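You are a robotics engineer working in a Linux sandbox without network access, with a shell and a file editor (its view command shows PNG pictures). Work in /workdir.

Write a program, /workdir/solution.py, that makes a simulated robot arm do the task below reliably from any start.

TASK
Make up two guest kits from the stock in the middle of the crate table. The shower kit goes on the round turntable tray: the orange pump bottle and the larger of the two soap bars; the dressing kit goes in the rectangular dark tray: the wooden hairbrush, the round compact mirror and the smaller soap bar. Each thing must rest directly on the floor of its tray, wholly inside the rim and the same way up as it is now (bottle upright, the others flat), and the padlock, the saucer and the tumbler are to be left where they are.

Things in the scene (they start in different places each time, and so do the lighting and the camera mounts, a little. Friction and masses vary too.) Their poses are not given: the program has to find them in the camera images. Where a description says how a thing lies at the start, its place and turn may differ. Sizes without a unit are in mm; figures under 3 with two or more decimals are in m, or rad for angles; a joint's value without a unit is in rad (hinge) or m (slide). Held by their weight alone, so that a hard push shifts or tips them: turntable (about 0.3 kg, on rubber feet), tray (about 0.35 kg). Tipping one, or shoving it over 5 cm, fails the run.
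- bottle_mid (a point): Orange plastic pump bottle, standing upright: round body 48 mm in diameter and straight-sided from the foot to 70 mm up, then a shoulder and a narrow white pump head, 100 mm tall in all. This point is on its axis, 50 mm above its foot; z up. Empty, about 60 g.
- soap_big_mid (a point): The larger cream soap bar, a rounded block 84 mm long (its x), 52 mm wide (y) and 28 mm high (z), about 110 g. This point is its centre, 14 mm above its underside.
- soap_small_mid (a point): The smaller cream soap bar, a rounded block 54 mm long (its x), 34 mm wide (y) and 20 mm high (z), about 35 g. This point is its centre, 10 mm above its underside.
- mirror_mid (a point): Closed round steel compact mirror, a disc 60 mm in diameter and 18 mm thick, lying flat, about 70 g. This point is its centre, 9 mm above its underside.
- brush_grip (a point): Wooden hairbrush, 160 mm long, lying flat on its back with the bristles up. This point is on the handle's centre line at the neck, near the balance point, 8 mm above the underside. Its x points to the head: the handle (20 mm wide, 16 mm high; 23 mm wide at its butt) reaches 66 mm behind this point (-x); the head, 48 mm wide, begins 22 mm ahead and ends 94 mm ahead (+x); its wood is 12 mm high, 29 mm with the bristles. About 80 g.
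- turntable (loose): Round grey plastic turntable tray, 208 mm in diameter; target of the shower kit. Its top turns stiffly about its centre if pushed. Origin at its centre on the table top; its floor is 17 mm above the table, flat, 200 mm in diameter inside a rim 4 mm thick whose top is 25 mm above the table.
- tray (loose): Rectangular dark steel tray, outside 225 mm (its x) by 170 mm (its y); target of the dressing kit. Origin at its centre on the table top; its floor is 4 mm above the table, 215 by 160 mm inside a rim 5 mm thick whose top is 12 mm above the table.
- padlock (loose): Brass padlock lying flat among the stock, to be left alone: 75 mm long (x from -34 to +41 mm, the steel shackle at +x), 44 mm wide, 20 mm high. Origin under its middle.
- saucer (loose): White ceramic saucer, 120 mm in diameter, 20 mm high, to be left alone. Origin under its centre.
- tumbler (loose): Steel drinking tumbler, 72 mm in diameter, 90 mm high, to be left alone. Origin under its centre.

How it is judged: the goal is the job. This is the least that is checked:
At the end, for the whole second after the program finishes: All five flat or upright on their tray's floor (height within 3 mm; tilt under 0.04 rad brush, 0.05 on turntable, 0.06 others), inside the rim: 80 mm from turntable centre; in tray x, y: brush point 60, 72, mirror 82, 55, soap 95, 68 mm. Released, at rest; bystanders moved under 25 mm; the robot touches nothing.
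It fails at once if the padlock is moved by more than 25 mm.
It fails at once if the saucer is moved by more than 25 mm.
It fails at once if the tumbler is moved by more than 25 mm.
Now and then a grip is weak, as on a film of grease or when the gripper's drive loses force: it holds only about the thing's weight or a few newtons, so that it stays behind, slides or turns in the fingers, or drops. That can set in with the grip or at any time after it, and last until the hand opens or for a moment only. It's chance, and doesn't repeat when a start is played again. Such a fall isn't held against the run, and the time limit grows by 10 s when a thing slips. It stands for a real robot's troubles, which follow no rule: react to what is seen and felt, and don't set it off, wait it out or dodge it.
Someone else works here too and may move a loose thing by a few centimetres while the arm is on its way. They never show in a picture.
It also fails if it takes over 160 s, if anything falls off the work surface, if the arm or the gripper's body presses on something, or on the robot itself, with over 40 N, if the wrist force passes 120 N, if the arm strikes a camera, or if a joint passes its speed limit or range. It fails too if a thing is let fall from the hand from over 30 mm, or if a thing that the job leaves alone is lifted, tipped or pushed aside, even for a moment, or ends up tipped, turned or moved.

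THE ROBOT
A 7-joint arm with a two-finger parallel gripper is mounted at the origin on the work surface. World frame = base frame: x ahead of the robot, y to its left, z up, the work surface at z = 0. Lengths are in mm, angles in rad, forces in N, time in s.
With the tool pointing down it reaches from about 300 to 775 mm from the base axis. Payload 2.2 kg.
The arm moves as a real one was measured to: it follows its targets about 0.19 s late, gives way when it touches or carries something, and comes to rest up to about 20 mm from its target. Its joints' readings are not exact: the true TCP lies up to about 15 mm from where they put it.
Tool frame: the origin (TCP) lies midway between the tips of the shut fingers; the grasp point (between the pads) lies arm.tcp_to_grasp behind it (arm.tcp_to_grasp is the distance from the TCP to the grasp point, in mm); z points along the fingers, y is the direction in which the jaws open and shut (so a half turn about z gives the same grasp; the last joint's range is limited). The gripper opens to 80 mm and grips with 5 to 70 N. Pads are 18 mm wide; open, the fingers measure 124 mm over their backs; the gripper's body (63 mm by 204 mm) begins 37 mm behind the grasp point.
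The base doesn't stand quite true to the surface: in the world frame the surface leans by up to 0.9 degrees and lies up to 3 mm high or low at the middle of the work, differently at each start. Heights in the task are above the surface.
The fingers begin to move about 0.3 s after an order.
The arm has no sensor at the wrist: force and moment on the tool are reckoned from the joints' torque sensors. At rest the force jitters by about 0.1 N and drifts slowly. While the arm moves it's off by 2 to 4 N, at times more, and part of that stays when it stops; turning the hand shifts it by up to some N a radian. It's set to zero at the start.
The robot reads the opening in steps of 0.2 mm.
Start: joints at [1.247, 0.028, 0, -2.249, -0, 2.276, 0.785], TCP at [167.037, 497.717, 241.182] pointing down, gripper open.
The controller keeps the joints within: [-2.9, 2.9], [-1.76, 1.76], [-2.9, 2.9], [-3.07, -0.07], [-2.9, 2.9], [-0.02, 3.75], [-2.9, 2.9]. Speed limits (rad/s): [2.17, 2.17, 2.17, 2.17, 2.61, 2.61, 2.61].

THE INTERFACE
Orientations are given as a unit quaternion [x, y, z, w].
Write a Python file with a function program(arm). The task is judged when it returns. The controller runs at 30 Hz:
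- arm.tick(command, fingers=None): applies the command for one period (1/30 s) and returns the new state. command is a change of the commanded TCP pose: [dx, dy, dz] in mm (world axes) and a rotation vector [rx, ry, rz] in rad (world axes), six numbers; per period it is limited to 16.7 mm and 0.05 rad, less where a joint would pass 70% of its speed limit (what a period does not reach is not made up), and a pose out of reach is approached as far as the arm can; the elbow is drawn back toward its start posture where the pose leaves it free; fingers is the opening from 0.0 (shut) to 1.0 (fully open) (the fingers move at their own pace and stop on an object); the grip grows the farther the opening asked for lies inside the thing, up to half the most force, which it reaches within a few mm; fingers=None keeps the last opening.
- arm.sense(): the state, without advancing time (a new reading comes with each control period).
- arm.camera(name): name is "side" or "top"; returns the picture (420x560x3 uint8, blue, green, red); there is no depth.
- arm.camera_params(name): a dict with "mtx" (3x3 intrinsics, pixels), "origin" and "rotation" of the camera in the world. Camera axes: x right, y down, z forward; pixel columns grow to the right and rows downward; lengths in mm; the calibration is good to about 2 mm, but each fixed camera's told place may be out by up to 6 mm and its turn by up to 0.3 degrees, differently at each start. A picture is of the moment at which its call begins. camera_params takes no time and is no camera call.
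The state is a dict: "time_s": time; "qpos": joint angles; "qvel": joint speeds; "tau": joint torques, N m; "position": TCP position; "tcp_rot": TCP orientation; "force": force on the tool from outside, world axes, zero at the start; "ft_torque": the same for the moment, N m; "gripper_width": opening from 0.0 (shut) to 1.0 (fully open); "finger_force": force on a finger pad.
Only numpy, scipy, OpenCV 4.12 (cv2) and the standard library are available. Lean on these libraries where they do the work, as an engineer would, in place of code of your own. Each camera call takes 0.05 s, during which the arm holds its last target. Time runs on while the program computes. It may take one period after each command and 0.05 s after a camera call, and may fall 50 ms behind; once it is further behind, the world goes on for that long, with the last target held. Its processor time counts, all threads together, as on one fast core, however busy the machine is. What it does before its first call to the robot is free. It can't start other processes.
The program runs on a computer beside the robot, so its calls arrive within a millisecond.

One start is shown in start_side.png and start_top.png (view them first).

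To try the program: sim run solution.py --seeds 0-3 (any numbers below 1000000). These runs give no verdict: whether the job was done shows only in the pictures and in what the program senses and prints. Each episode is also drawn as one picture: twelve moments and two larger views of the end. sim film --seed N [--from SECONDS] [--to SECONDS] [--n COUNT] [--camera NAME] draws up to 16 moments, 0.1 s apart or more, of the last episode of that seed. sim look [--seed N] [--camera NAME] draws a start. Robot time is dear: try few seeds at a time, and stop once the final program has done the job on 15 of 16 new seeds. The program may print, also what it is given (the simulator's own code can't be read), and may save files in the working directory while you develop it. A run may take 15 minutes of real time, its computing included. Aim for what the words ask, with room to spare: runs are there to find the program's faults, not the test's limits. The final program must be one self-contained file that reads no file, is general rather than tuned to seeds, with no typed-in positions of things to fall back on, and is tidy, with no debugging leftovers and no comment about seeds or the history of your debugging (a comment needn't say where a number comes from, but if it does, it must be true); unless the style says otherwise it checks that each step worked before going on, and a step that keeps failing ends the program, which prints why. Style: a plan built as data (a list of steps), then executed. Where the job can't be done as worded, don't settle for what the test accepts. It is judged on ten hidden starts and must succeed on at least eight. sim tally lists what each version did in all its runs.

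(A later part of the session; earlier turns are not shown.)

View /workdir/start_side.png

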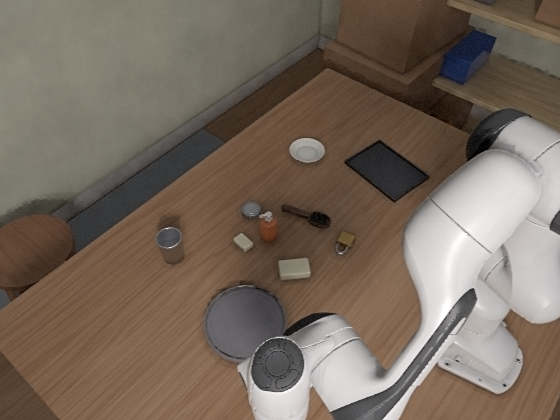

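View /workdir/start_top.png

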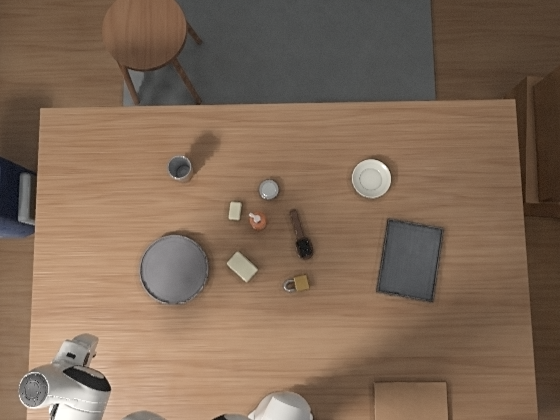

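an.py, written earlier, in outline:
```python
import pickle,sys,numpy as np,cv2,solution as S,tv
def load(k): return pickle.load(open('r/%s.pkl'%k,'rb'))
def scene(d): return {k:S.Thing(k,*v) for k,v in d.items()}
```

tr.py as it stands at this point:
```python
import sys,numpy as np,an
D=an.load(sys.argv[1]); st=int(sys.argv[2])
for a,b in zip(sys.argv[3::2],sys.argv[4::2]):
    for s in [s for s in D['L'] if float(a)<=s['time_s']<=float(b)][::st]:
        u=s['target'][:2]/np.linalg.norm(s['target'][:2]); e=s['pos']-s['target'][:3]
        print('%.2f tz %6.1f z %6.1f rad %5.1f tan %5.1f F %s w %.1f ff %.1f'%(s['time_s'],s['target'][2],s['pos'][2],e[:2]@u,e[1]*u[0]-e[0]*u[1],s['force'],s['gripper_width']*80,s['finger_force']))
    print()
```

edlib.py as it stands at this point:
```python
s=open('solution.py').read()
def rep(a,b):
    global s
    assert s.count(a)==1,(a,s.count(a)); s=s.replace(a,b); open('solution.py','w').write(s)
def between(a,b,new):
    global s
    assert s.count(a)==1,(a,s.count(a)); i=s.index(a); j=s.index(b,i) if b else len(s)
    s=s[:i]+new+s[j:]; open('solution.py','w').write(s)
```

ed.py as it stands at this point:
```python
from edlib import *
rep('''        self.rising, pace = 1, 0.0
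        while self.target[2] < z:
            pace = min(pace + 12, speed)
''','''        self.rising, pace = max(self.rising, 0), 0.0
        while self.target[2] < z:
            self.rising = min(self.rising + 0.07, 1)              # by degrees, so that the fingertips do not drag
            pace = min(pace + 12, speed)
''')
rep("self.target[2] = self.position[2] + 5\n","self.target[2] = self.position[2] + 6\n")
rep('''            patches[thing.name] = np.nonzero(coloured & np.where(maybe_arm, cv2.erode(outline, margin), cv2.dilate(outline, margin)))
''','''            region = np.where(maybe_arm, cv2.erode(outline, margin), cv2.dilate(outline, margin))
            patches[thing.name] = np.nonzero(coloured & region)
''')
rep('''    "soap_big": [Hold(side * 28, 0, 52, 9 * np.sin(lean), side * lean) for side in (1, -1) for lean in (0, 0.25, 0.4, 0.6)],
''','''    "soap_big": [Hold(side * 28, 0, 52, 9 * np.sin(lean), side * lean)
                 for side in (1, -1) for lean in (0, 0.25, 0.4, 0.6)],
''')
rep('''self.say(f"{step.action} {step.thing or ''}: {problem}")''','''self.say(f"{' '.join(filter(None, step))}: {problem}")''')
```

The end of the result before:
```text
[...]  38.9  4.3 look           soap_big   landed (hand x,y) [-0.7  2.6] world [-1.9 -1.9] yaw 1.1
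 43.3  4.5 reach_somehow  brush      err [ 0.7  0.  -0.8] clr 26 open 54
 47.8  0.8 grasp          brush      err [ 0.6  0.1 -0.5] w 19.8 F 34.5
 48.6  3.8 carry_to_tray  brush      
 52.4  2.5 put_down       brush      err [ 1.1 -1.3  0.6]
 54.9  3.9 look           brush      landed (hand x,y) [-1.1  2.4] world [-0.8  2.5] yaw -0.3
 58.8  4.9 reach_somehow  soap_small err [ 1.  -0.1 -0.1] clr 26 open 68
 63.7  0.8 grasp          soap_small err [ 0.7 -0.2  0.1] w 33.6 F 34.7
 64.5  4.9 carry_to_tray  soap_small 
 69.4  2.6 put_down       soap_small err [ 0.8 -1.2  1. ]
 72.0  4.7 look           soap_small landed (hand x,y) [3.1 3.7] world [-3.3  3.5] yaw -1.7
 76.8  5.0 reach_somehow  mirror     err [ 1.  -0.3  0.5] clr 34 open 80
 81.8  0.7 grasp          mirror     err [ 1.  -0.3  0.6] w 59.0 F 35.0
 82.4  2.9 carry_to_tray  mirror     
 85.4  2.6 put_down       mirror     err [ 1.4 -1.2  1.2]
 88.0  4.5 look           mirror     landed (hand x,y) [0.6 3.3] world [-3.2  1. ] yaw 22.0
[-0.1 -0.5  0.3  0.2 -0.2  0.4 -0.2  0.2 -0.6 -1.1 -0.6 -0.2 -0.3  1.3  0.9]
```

```bash
cd /workdir && python3 - <<'E'
import an
D=an.load(353791)
for n,x,t0,t1,sc,*_ in D['EV']:
    if n=='look': print('%.0f'%t1,*['%s %s %.1f'%(k,sc[k][0],57*sc[k][1]) for k in ('tray','turntable')],sc['bottle'][0],sc['brush'][0])
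E
python3 tr.py 353791 2 24.0 25.4 38.4 39.6 54.3 55.6 33.1 34.8; sed -n '458p;642p' solution.py
```

View /workdir/pics/film_22_900.png

```text
3 tray [ 463.1 -364.9] 172.1 turntable [415.7 314.4] 0.0 [610.9 -25.4] [458.5 -51.8]
29 tray [ 463.5 -365.6] 172.0 turntable [415.7 314.5] 0.0 [376.6 349.6] [459.  -53.5]
43 tray [ 463.5 -365.5] 172.1 turntable [415.5 314.1] 0.0 [376.5 348.8] [458.4 -53.3]
59 tray [ 464.1 -365.7] 172.0 turntable [415.4 314.3] 0.0 [376.2 349.1] [ 482.  -332.2]
77 tray [ 463.9 -365.7] 172.0 turntable [415.3 314.4] 0.0 [376.3 349.2] [ 482.2 -332.7]
92 tray [ 463.8 -365.3] 172.2 turntable [415.7 314.5] 0.0 [376.4 349.5] [ 483.1 -332.9]
24.02 tz   80.7 z   74.7 rad   2.6 tan  -0.0 F [-1.4  1.8  8.1] w 46.9 ff 35.0
24.08 tz   80.7 z   74.7 rad   2.7 tan   0.0 F [-1.1  1.9  7.3] w 46.9 ff 35.0
24.15 tz   80.7 z   75.2 rad   2.6 tan   0.1 F [-0.1  2.5 -1.2] w 46.9 ff 35.0
24.22 tz   80.7 z   75.1 rad   1.9 tan   0.1 F [-0.5  2.9 -0.8] w 46.9 ff 35.0
24.28 tz   80.7 z   75.1 rad   1.4 tan   0.0 F [ 0.3  2.7 -0.8] w 46.9 ff 35.0
24.35 tz   80.7 z   75.1 rad   1.1 tan  -0.0 F [ 0.6  2.9 -0.5] w 46.9 ff 35.0
24.42 tz   80.7 z   75.1 rad   0.9 tan  -0.0 F [ 0.7  2.7 -1.1] w 48.0 ff 0.2
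24.48 tz   80.7 z   75.1 rad   0.8 tan  -0.1 F [ 0.9  3.1 -0.7] w 53.1 ff 0.0
24.55 tz   80.7 z   75.0 rad   0.7 tan  -0.0 F [ 0.9  3.3 -0.6] w 59.2 ff 0.0
24.62 tz   80.7 z   75.0 rad   0.6 tan   0.0 F [ 0.5  3.4 -0.9] w 65.8 ff 0.0
24.68 tz   80.7 z   75.0 rad   0.6 tan   0.1 F [ 1.1  3.6 -0.6] w 70.4 ff 0.0
24.75 tz   81.1 z   75.0 rad   0.6 tan   0.1 F [ 1.2  3.5 -0.7] w 71.6 ff 0.0
24.82 tz   83.1 z   75.0 rad   0.6 tan   0.1 F [ 1.3  3.5 -0.7] w 71.9 ff 0.0
24.88 tz   86.7 z   75.2 rad   0.5 tan   0.2 F [ 1.4  3.2 -0.9] w 71.9 ff 0.0
24.95 tz   91.9 z   75.9 rad   0.4 tan   0.3 F [ 1.4  2.9 -0.9] w 71.9 ff 0.0
25.02 tz   98.7 z   77.7 rad   0.4 tan   0.3 F [-0.4  2.4 -2.5] w 71.9 ff 0.0
25.08 tz  107.1 z   80.9 rad   0.7 tan   0.3 F [ 1.2  3.2 -2.8] w 71.9 ff 0.0
25.15 tz  116.4 z   85.7 rad   0.7 tan   0.2 F [ 0.2  1.8 -2.7] w 71.9 ff 0.0
25.22 tz  125.8 z   92.4 rad   0.3 tan   0.0 F [-0.2  1.4 -3.7] w 71.9 ff 0.0
25.28 tz  135.1 z  100.9 rad   0.1 tan  -0.1 F [-0.2  1.9 -2.1] w 71.9 ff 0.0
25.35 tz  140.0 z  110.8 rad  -0.0 tan  -0.2 F [ 1.6  1.3 -3.9] w 71.9 ff 0.0

38.41 tz   23.6 z   17.8 rad  -0.6 tan  -0.1 F [ 0.7  2.5 -0.8] w 51.6 ff 34.8
38.48 tz   23.6 z   17.7 rad  -1.2 tan  -0.2 F [ 0.9  2.2 -0.7] w 51.6 ff 34.8
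38.54 tz   23.6 z   17.7 rad  -1.8 tan  -0.3 F [ 1.4  2.8 -1. ] w 51.6 ff 34.8
38.61 tz   23.6 z   17.7 rad  -2.1 tan  -0.4 F [ 1.5  3.  -1.1] w 51.6 ff 34.8
38.67 tz   23.6 z   17.6 rad  -2.4 tan  -0.4 F [ 1.1  3.3 -0.6] w 54.9 ff 0.0
38.74 tz   23.6 z   17.6 rad  -2.6 tan  -0.5 F [ 0.8  3.6 -0.7] w 60.7 ff 0.0
38.81 tz   23.6 z   17.6 rad  -2.8 tan  -0.5 F [ 0.5  4.  -0.4] w 67.3 ff 0.0
38.88 tz   23.6 z   17.6 rad  -2.8 tan  -0.5 F [ 0.8  4.  -0.4] w 73.2 ff 0.0
38.94 tz   23.6 z   17.7 rad  -2.8 tan  -0.5 F [ 1.   4.  -0.5] w 75.3 ff 0.0
39.01 tz   24.8 z   17.7 rad  -2.8 tan  -0.5 F [ 0.7  3.8 -0.5] w 75.9 ff 0.0
39.08 tz   27.6 z   17.8 rad  -2.8 tan  -0.5 F [ 0.6  3.6 -0.7] w 76.0 ff 0.0
39.14 tz   32.0 z   18.2 rad  -2.7 tan  -0.3 F [ 1.7  2.9 -0.7] w 76.0 ff 0.0
39.21 tz   38.0 z   19.4 rad  -2.5 tan  -0.3 F [ 1.5  2.6 -1.4] w 76.0 ff 0.0
39.27 tz   45.6 z   21.9 rad  -2.1 tan  -0.4 F [ 0.6  3.2 -2.3] w 76.0 ff 0.0
39.34 tz   54.7 z   25.9 rad  -1.4 tan  -0.5 F [-0.7  2.5 -3.3] w 76.0 ff 0.0
39.41 tz   64.0 z   31.6 rad  -0.3 tan  -0.8 F [ 1.   2.4 -3.3] w 76.0 ff 0.0
39.48 tz   73.4 z   38.9 rad   0.2 tan  -1.2 F [-1.3  1.3 -2.1] w 76.0 ff 0.0
39.54 tz   82.7 z   47.6 rad   0.4 tan  -1.6 F [-0.6  1.1 -2.9] w 76.0 ff 0.0

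54.32 tz   10.6 z    4.7 rad   1.7 tan  -0.2 F [-1.8 -0.5 -0.1] w 19.8 ff 34.5
54.38 tz   10.6 z    4.7 rad   1.7 tan  -0.2 F [-1.8 -0.2  0.3] w 19.8 ff 34.5
54.45 tz   10.6 z    4.7 rad   1.7 tan  -0.2 F [-2.2  0.2  0.5] w 19.8 ff 34.5
54.52 tz   10.6 z    4.7 rad   1.7 tan  -0.1 F [-2.2  0.1  0.7] w 19.8 ff 34.5
54.58 tz   10.6 z    4.7 rad   1.7 tan  -0.1 F [-2.   0.1  0.1] w 20.9 ff 0.0
54.65 tz   10.6 z    4.7 rad   1.7 tan  -0.2 F [-2.3  0.2  0. ] w 26.0 ff 0.0
54.72 tz   10.6 z    4.7 rad   1.7 tan  -0.2 F [-2.2  0.1 -0. ] w 32.1 ff 0.0
54.78 tz   10.6 z    4.7 rad   1.7 tan  -0.3 F [-2.1 -0.2  0.1] w 38.7 ff 0.0
54.85 tz   10.6 z    4.6 rad   1.7 tan  -0.4 F [-2.3 -0.3  0.3] w 42.4 ff 0.0
54.92 tz   11.0 z    4.6 rad   1.7 tan  -0.4 F [-2.1 -0.2  0.5] w 43.3 ff 0.0
54.98 tz   13.0 z    4.6 rad   1.6 tan  -0.4 F [-2.  -0.1  0.3] w 43.5 ff 0.0
55.05 tz   16.6 z    4.6 rad   1.5 tan  -0.4 F [-1.7  0.1  0.2] w 43.5 ff 0.0
55.12 tz   21.8 z    5.1 rad   1.3 tan  -0.3 F [-1.6 -0.  -0.1] w 43.5 ff 0.0
55.18 tz   28.6 z    6.7 rad   1.0 tan  -0.3 F [-1.  -0.4 -1.3] w 43.5 ff 0.0
55.25 tz   37.0 z    9.7 rad   0.9 tan  -0.3 F [-1.8 -0.7 -1.9] w 43.5 ff 0.0
55.32 tz   46.3 z   14.6 rad   1.3 tan  -0.3 F [-1.9 -0.5 -2.7] w 43.5 ff 0.0
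55.38 tz   55.7 z   21.4 rad   2.1 tan  -0.3 F [-3.3  0.5 -4.8] w 43.5 ff 0.0
55.45 tz   65.0 z   29.6 rad   2.6 tan  -0.1 F [-1.3 -0.1 -3.2] w 43.5 ff 0.0
55.52 tz   74.3 z   39.0 rad   2.7 tan   0.1 F [-1.4 -1.4 -3.1] w 43.5 ff 0.0
55.58 tz   83.7 z   49.2 rad   2.6 tan   0.4 F [-2.7 -0.3 -2. ] w 43.5 ff 0.0

33.11 tz    2.5 z    3.4 rad   1.1 tan   0.0 F [ 1.2 -0.4 -0.3] w 80.0 ff 0.0
33.17 tz    8.7 z    2.6 rad   1.1 tan   0.0 F [-4.2 -1.   6.6] w 80.0 ff 3.0
33.24 tz    8.7 z    2.7 rad   1.2 tan   0.0 F [-2.1 -0.8  4.2] w 80.0 ff 2.1
33.31 tz    8.7 z    0.6 rad   1.1 tan   0.0 F [1.1 0.2 0.2] w 80.0 ff 0.0
33.38 tz    8.7 z    0.8 rad   1.2 tan   0.1 F [ 0.7  0.2 -0.2] w 80.0 ff 0.0
33.44 tz    8.7 z    1.3 rad   1.5 tan   0.1 F [ 0.9  0.5 -0.8] w 80.0 ff 0.0
33.51 tz    8.7 z    1.9 rad   1.8 tan   0.1 F [ 0.8  0.3 -0.7] w 80.0 ff 0.0
33.58 tz    8.7 z    2.3 rad   2.0 tan   0.1 F [ 0.6  0.3 -1.3] w 78.8 ff 0.0
33.64 tz    8.7 z    2.6 rad   2.2 tan   0.1 F [ 0.3  0.2 -0.8] w 73.8 ff 0.0
33.71 tz    8.7 z    2.7 rad   2.2 tan   0.1 F [ 0.7  0.  -0.9] w 67.6 ff 0.0
33.77 tz    8.7 z    2.7 rad   2.2 tan   0.1 F [ 0.5  0.  -0.8] w 61.1 ff 0.0
33.84 tz    8.7 z    2.7 rad   2.2 tan   0.2 F [ 0.6  0.2 -0.9] w 54.6 ff 0.0
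33.91 tz    8.7 z    2.8 rad   2.3 tan   0.2 F [ 0.5  0.1 -0.5] w 51.6 ff 34.8
33.98 tz    8.7 z    2.8 rad   2.2 tan   0.2 F [ 0.6  0.3 -1.1] w 51.6 ff 34.8
34.04 tz    9.9 z    2.8 rad   2.3 tan   0.2 F [ 0.8  0.2 -1. ] w 51.6 ff 34.8
34.11 tz   12.7 z    2.8 rad   2.3 tan   0.2 F [ 0.7  0.5 -1.2] w 51.6 ff 34.8
34.17 tz   17.1 z    2.8 rad   2.1 tan   0.2 F [ 0.8  0.5 -2.4] w 51.6 ff 34.8
34.24 tz   22.9 z    3.3 rad   1.6 tan   0.2 F [ 1.   0.6 -3.3] w 51.6 ff 34.8
34.31 tz   28.9 z    5.1 rad   1.3 tan   0.2 F [ 0.4 -0.3 -3.6] w 51.6 ff 34.8
34.38 tz   34.9 z    8.5 rad   1.2 tan   0.2 F [ 0.1  0.6 -4.6] w 51.6 ff 34.8
34.44 tz   40.9 z   13.6 rad   1.5 tan   0.2 F [ 0.9 -0.1 -5.3] w 51.6 ff 34.8
34.51 tz   46.9 z   19.9 rad   2.0 tan   0.3 F [ 1.5  0.5 -5.8] w 51.6 ff 34.8
34.58 tz   52.9 z   26.7 rad   2.2 tan   0.3 F [ 0.4  1.3 -4.4] w 51.6 ff 34.8
34.64 tz   58.0 z   33.6 rad   1.9 tan   0.4 F [-0.   1.9 -4.7] w 51.6 ff 34.8
34.71 tz   58.0 z   40.5 rad   1.5 tan   0.5 F [-0.6  0.9 -4.9] w 51.6 ff 34.8
34.77 tz   58.0 z   46.9 rad   1.1 tan   0.6 F [ 0.3  1.1 -4. ] w 51.6 ff 34.8

    on_grey = cv2.morphologyEx(np.float32(ramp(red - tray_red, 0.06, 0.14) * in_trays * free), cv2.MORPH_CLOSE, disc(33))
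            flown_over = sum((1.0 if thing.name in BYSTANDERS else 0.4) * ramp(thing.distance(path[:, :2]), 65, 25).sum()
```

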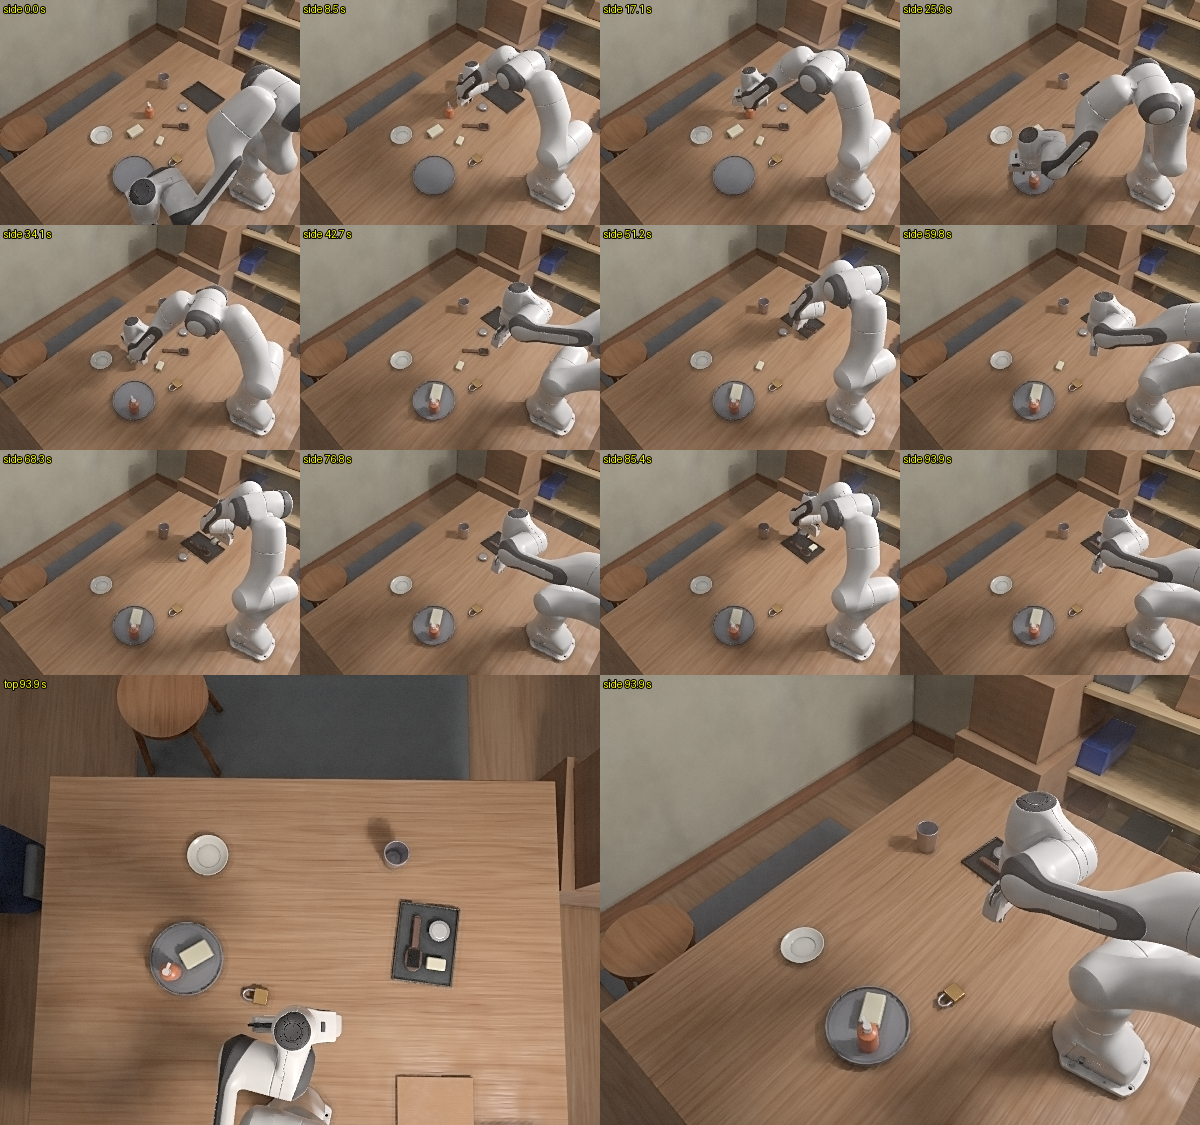

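```bash
cd /workdir && cat > ed.py <<'E'
from edlib import *
rep('''    on_grey = cv2.morphologyEx(np.float32(ramp(red - tray_red, 0.06, 0.14) * in_trays * free), cv2.MORPH_CLOSE, disc(33))
''','''    brown = np.float32(ramp(red - tray_red, 0.06, 0.14) * in_trays * free)
    on_grey = cv2.morphologyEx(brown, cv2.MORPH_CLOSE, disc(33))
''')
rep('''            flown_over = sum((1.0 if thing.name in BYSTANDERS else 0.4) * ramp(thing.distance(path[:, :2]), 65, 25).sum()
                             for thing in others if thing.name not in FLOOR)
''','''            flown_over = sum(ramp(thing.distance(path[:, :2]), 65, 25).sum() * (1 if thing.name in BYSTANDERS else 0.4)
                             for thing in others if thing.name not in FLOOR)
''')
E
python3 ed.py; awk 'length>120{print FILENAME": "FNR": "length}' solution.py; sim run solution.py --seeds 1000-1003
```

```text
seed 1000: ran (94.93 s, 3.63 s of it while the program computed)
  peaks (forces smoothed over 0.04 s; joint_speed as a share of its limit): {'wrist_N': 11.22, 'joint_speed': 0.61}; upsets: ['bottle was moved 30 mm at 4.3 s']
  printed:
      6.1 s  feel_table: moved meanwhile: bottle
     30.4 s  bottle is in the turntable, 19 mm inside the rim
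     44.6 s  soap_big is in the turntable, 22 mm inside the rim
     60.7 s  brush is in the tray, 18 mm inside the rim
     76.7 s  soap_small is in the tray, 20 mm inside the rim
     93.6 s  mirror is in the tray, 20 mm inside the rim
     93.6 s  both kits are made up
seed 1001: ran (101.36 s, 3.39 s of it while the program computed)
  peaks (forces smoothed over 0.04 s; joint_speed as a share of its limit): {'wrist_N': 9.76, 'joint_speed': 0.7}; upsets: ['bottle was moved 31 mm at 4.9 s']
  printed:
      6.7 s  feel_table: moved meanwhile: bottle
     31.2 s  bottle is in the turntable, 24 mm inside the rim
     47.2 s  soap_big is in the turntable, 22 mm inside the rim
     64.9 s  brush is in the tray, 18 mm inside the rim
     82.6 s  soap_small is in the tray, 22 mm inside the rim
    100.1 s  mirror is in the tray, 19 mm inside the rim
    100.1 s  both kits are made up
seed 1002: ran (93.46 s, 3.02 s of it while the program computed)
  peaks (forces smoothed over 0.04 s; joint_speed as a share of its limit): {'wrist_N': 13.42, 'joint_speed': 0.62}
  printed:
     25.6 s  bottle is in the turntable, 12 mm inside the rim
     41.5 s  soap_big is in the turntable, 23 mm inside the rim
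     57.8 s  brush is in the tray, 20 mm inside the rim
     74.3 s  soap_small is in the tray, 18 mm inside the rim
     92.2 s  mirror is in the tray, 19 mm inside the rim
     92.2 s  both kits are made up
seed 1003: ran (101.54 s, 3.61 s of it while the program computed)
  peaks (forces smoothed over 0.04 s; joint_speed as a share of its limit): {'wrist_N': 8.91, 'joint_speed': 0.63}; upsets: ['bottle was moved 34 mm at 11.6 s']
  printed:
     13.4 s  reach bottle: moved meanwhile: bottle
     34.1 s  bottle is in the turntable, 23 mm inside the rim
     50.8 s  soap_big is in the turntable, 23 mm inside the rim
     66.2 s  brush is in the tray, 16 mm inside the rim
     84.0 s  soap_small is in the tray, 20 mm inside the rim
    100.2 s  mirror is in the tray, 20 mm inside the rim
    100.2 s  both kits are made up
seed 1000 drawn, picture: /workdir/pics/film_26_1000.png
seed 1001 drawn, picture: /workdir/pics/film_26_1001.png
seed 1002 drawn, picture: /workdir/pics/film_26_1002.png
seed 1003 drawn, picture: /workdir/pics/film_26_1003.png
4 run
```

```bash
cd /workdir && cat > ends.py <<'E'
import sys,glob,cv2,numpy as np
R=[]
for s in sys.argv[1:]:
    f=sorted(glob.glob('pics/film_*_%s.png'%s))[-1]; im=cv2.imread(f)
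    top=cv2.resize(im[675+100:675+380,80:540],None,fx=1.6,fy=1.6,interpolation=cv2.INTER_CUBIC)
    side=cv2.resize(im[675+90:675+420,680:1120],(597,448),interpolation=cv2.INTER_CUBIC)
    r=np.hstack([top,side]); cv2.putText(r,s,(5,25),0,.8,(0,255,255),2); R.append(r)
cv2.imwrite('ends.png',np.vstack(R))
E
python3 ends.py 1000 1001 1002 1003
```

View /workdir/ends.png

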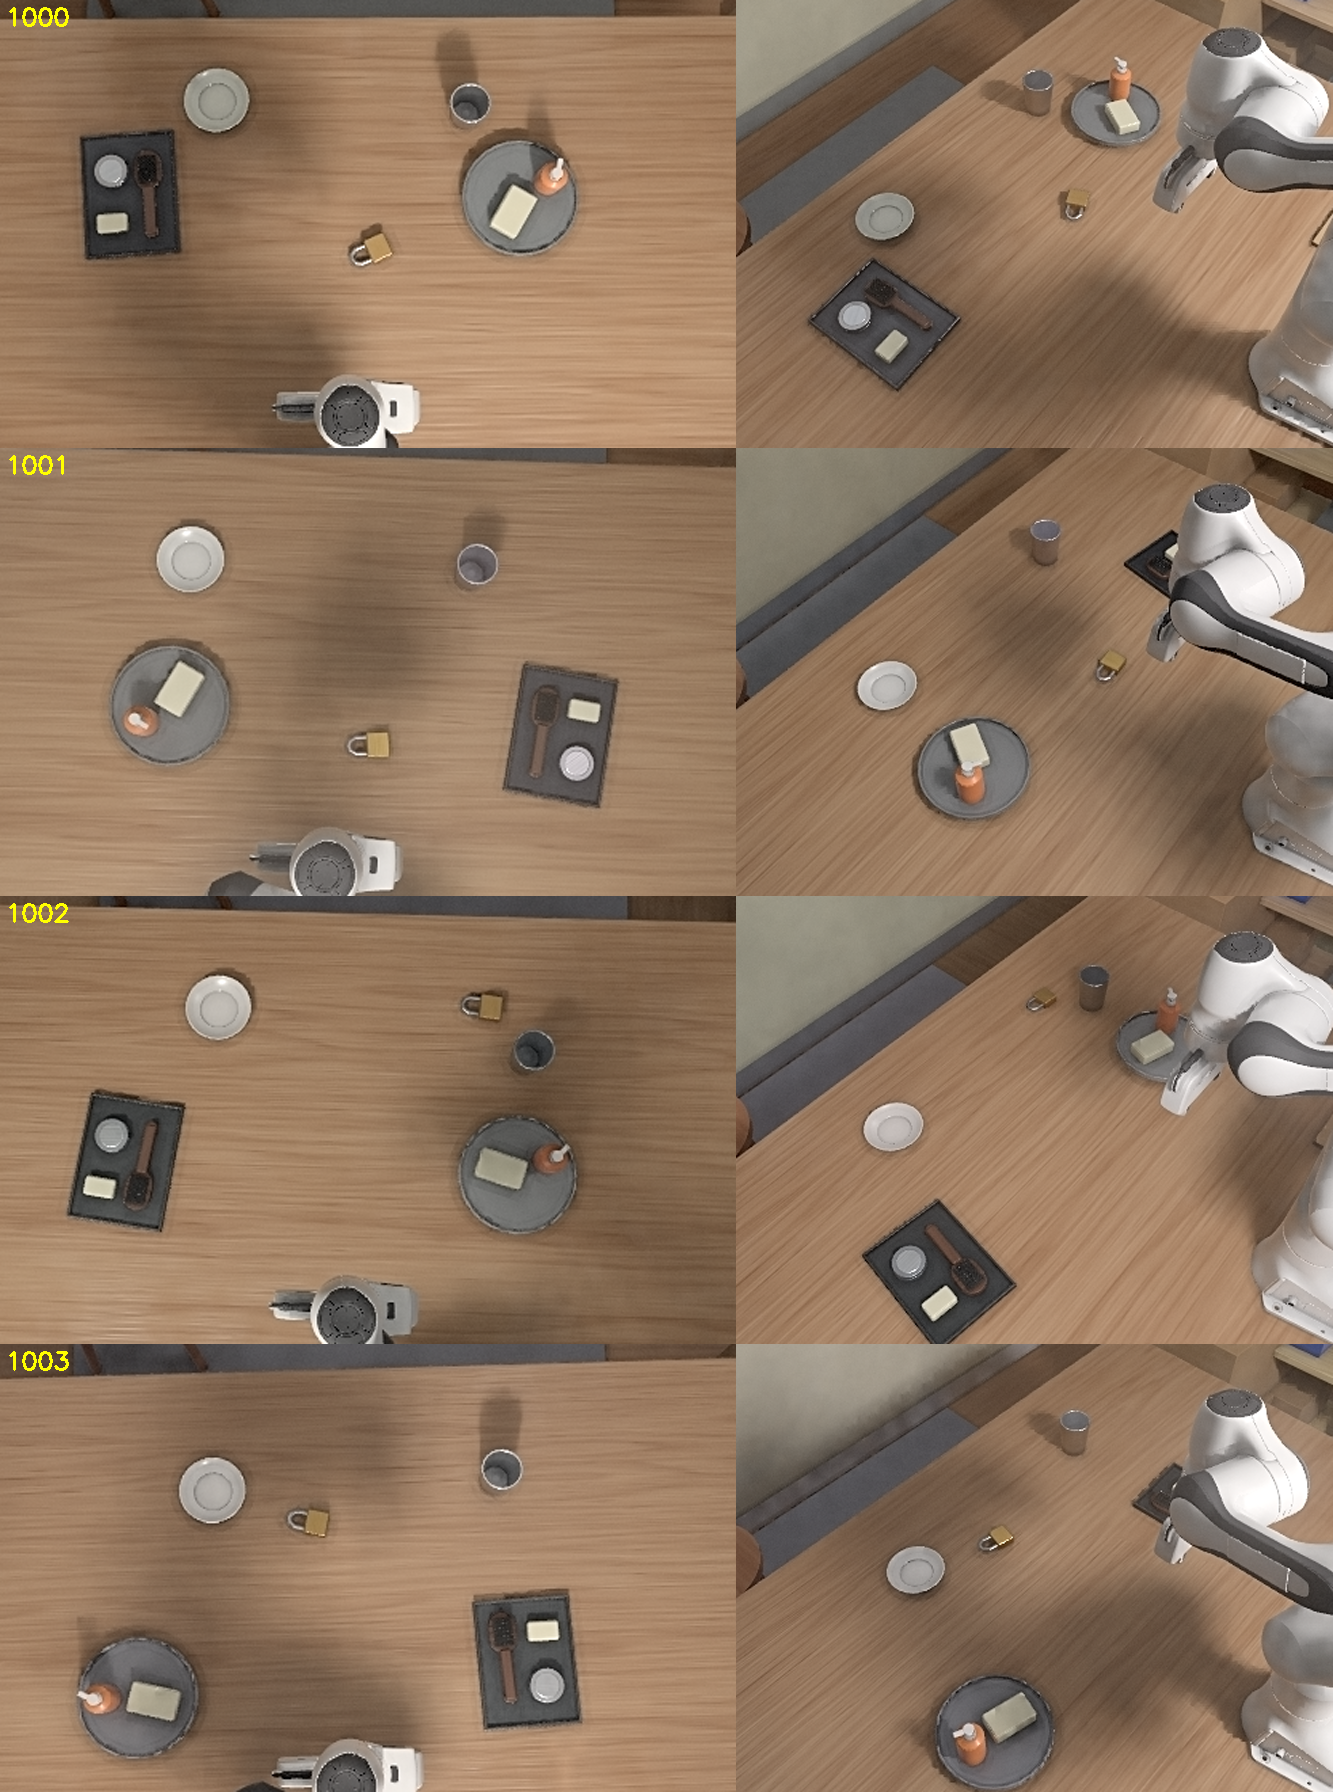

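```bash
cd /workdir && sim run solution.py --seeds 1004-1007 && python3 ends.py 1004 1005 1006 1007
```

View /workdir/ends.png

```text
seed 1004: ran (122.53 s, 4.9 s of it while the program computed)
  peaks (forces smoothed over 0.04 s; joint_speed as a share of its limit): {'wrist_N': 11.32, 'joint_speed': 0.6}; upsets: ['bottle was moved 32 mm at 10.1 s']
  printed:
     11.3 s  reach bottle: moved meanwhile: bottle
     19.9 s  carry_to_tray bottle: the grip gave way
     33.6 s  carry_to_tray bottle: the grip gave way
     55.4 s  bottle is in the turntable, 20 mm inside the rim
     71.7 s  soap_big is in the turntable, 23 mm inside the rim
     86.3 s  brush is in the tray, 21 mm inside the rim
    102.9 s  soap_small is in the tray, 21 mm inside the rim
    121.2 s  mirror is in the tray, 19 mm inside the rim
    121.2 s  both kits are made up
seed 1005: ran (93.78 s, 3.45 s of it while the program computed)
  peaks (forces smoothed over 0.04 s; joint_speed as a share of its limit): {'wrist_N': 11.0, 'joint_speed': 0.69}
  printed:
     25.2 s  bottle is in the turntable, 27 mm inside the rim
     41.4 s  soap_big is in the turntable, 23 mm inside the rim
     57.0 s  brush is in the tray, 20 mm inside the rim
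     73.4 s  soap_small is in the tray, 20 mm inside the rim
     92.5 s  mirror is in the tray, 17 mm inside the rim
     92.5 s  both kits are made up
seed 1006: ran (128.79 s, 4.59 s of it while the program computed)
  peaks (forces smoothed over 0.04 s; joint_speed as a share of its limit): {'wrist_N': 10.28, 'joint_speed': 0.62}; upsets: ['bottle was moved 27 mm at 5.0 s']
  printed:
      6.3 s  feel_table: moved meanwhile: bottle
     30.7 s  bottle is in the turntable, 21 mm inside the rim
     46.9 s  soap_big is in the turntable, 23 mm inside the rim
     63.7 s  brush is in the tray, 20 mm inside the rim
     70.3 s  carry_to_tray soap_small: the grip gave way
     85.5 s  carry_to_tray soap_small: the grip gave way
    110.9 s  soap_small is in the tray, 19 mm inside the rim
    127.5 s  mirror is in the tray, 18 mm inside the rim
    127.5 s  both kits are made up
seed 1007: ran (96.97 s, 3.77 s of it while the program computed)
  peaks (forces smoothed over 0.04 s; joint_speed as a share of its limit): {'wrist_N': 9.08, 'joint_speed': 0.61}; upsets: ['bottle was moved 19 mm at 4.5 s']
  printed:
      6.3 s  feel_table: moved meanwhile: bottle
     29.1 s  bottle is in the turntable, 17 mm inside the rim
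     48.1 s  soap_big is in the turntable, 25 mm inside the rim
     64.1 s  brush is in the tray, 15 mm inside the rim
     79.3 s  soap_small is in the tray, 19 mm inside the rim
     95.7 s  mirror is in the tray, 19 mm inside the rim
     95.7 s  both kits are made up
seed 1004 drawn, picture: /workdir/pics/film_30_1004.png
seed 1005 drawn, picture: /workdir/pics/film_30_1005.png
seed 1006 drawn, picture: /workdir/pics/film_30_1006.png
seed 1007 drawn, picture: /workdir/pics/film_30_1007.png
4 run
```

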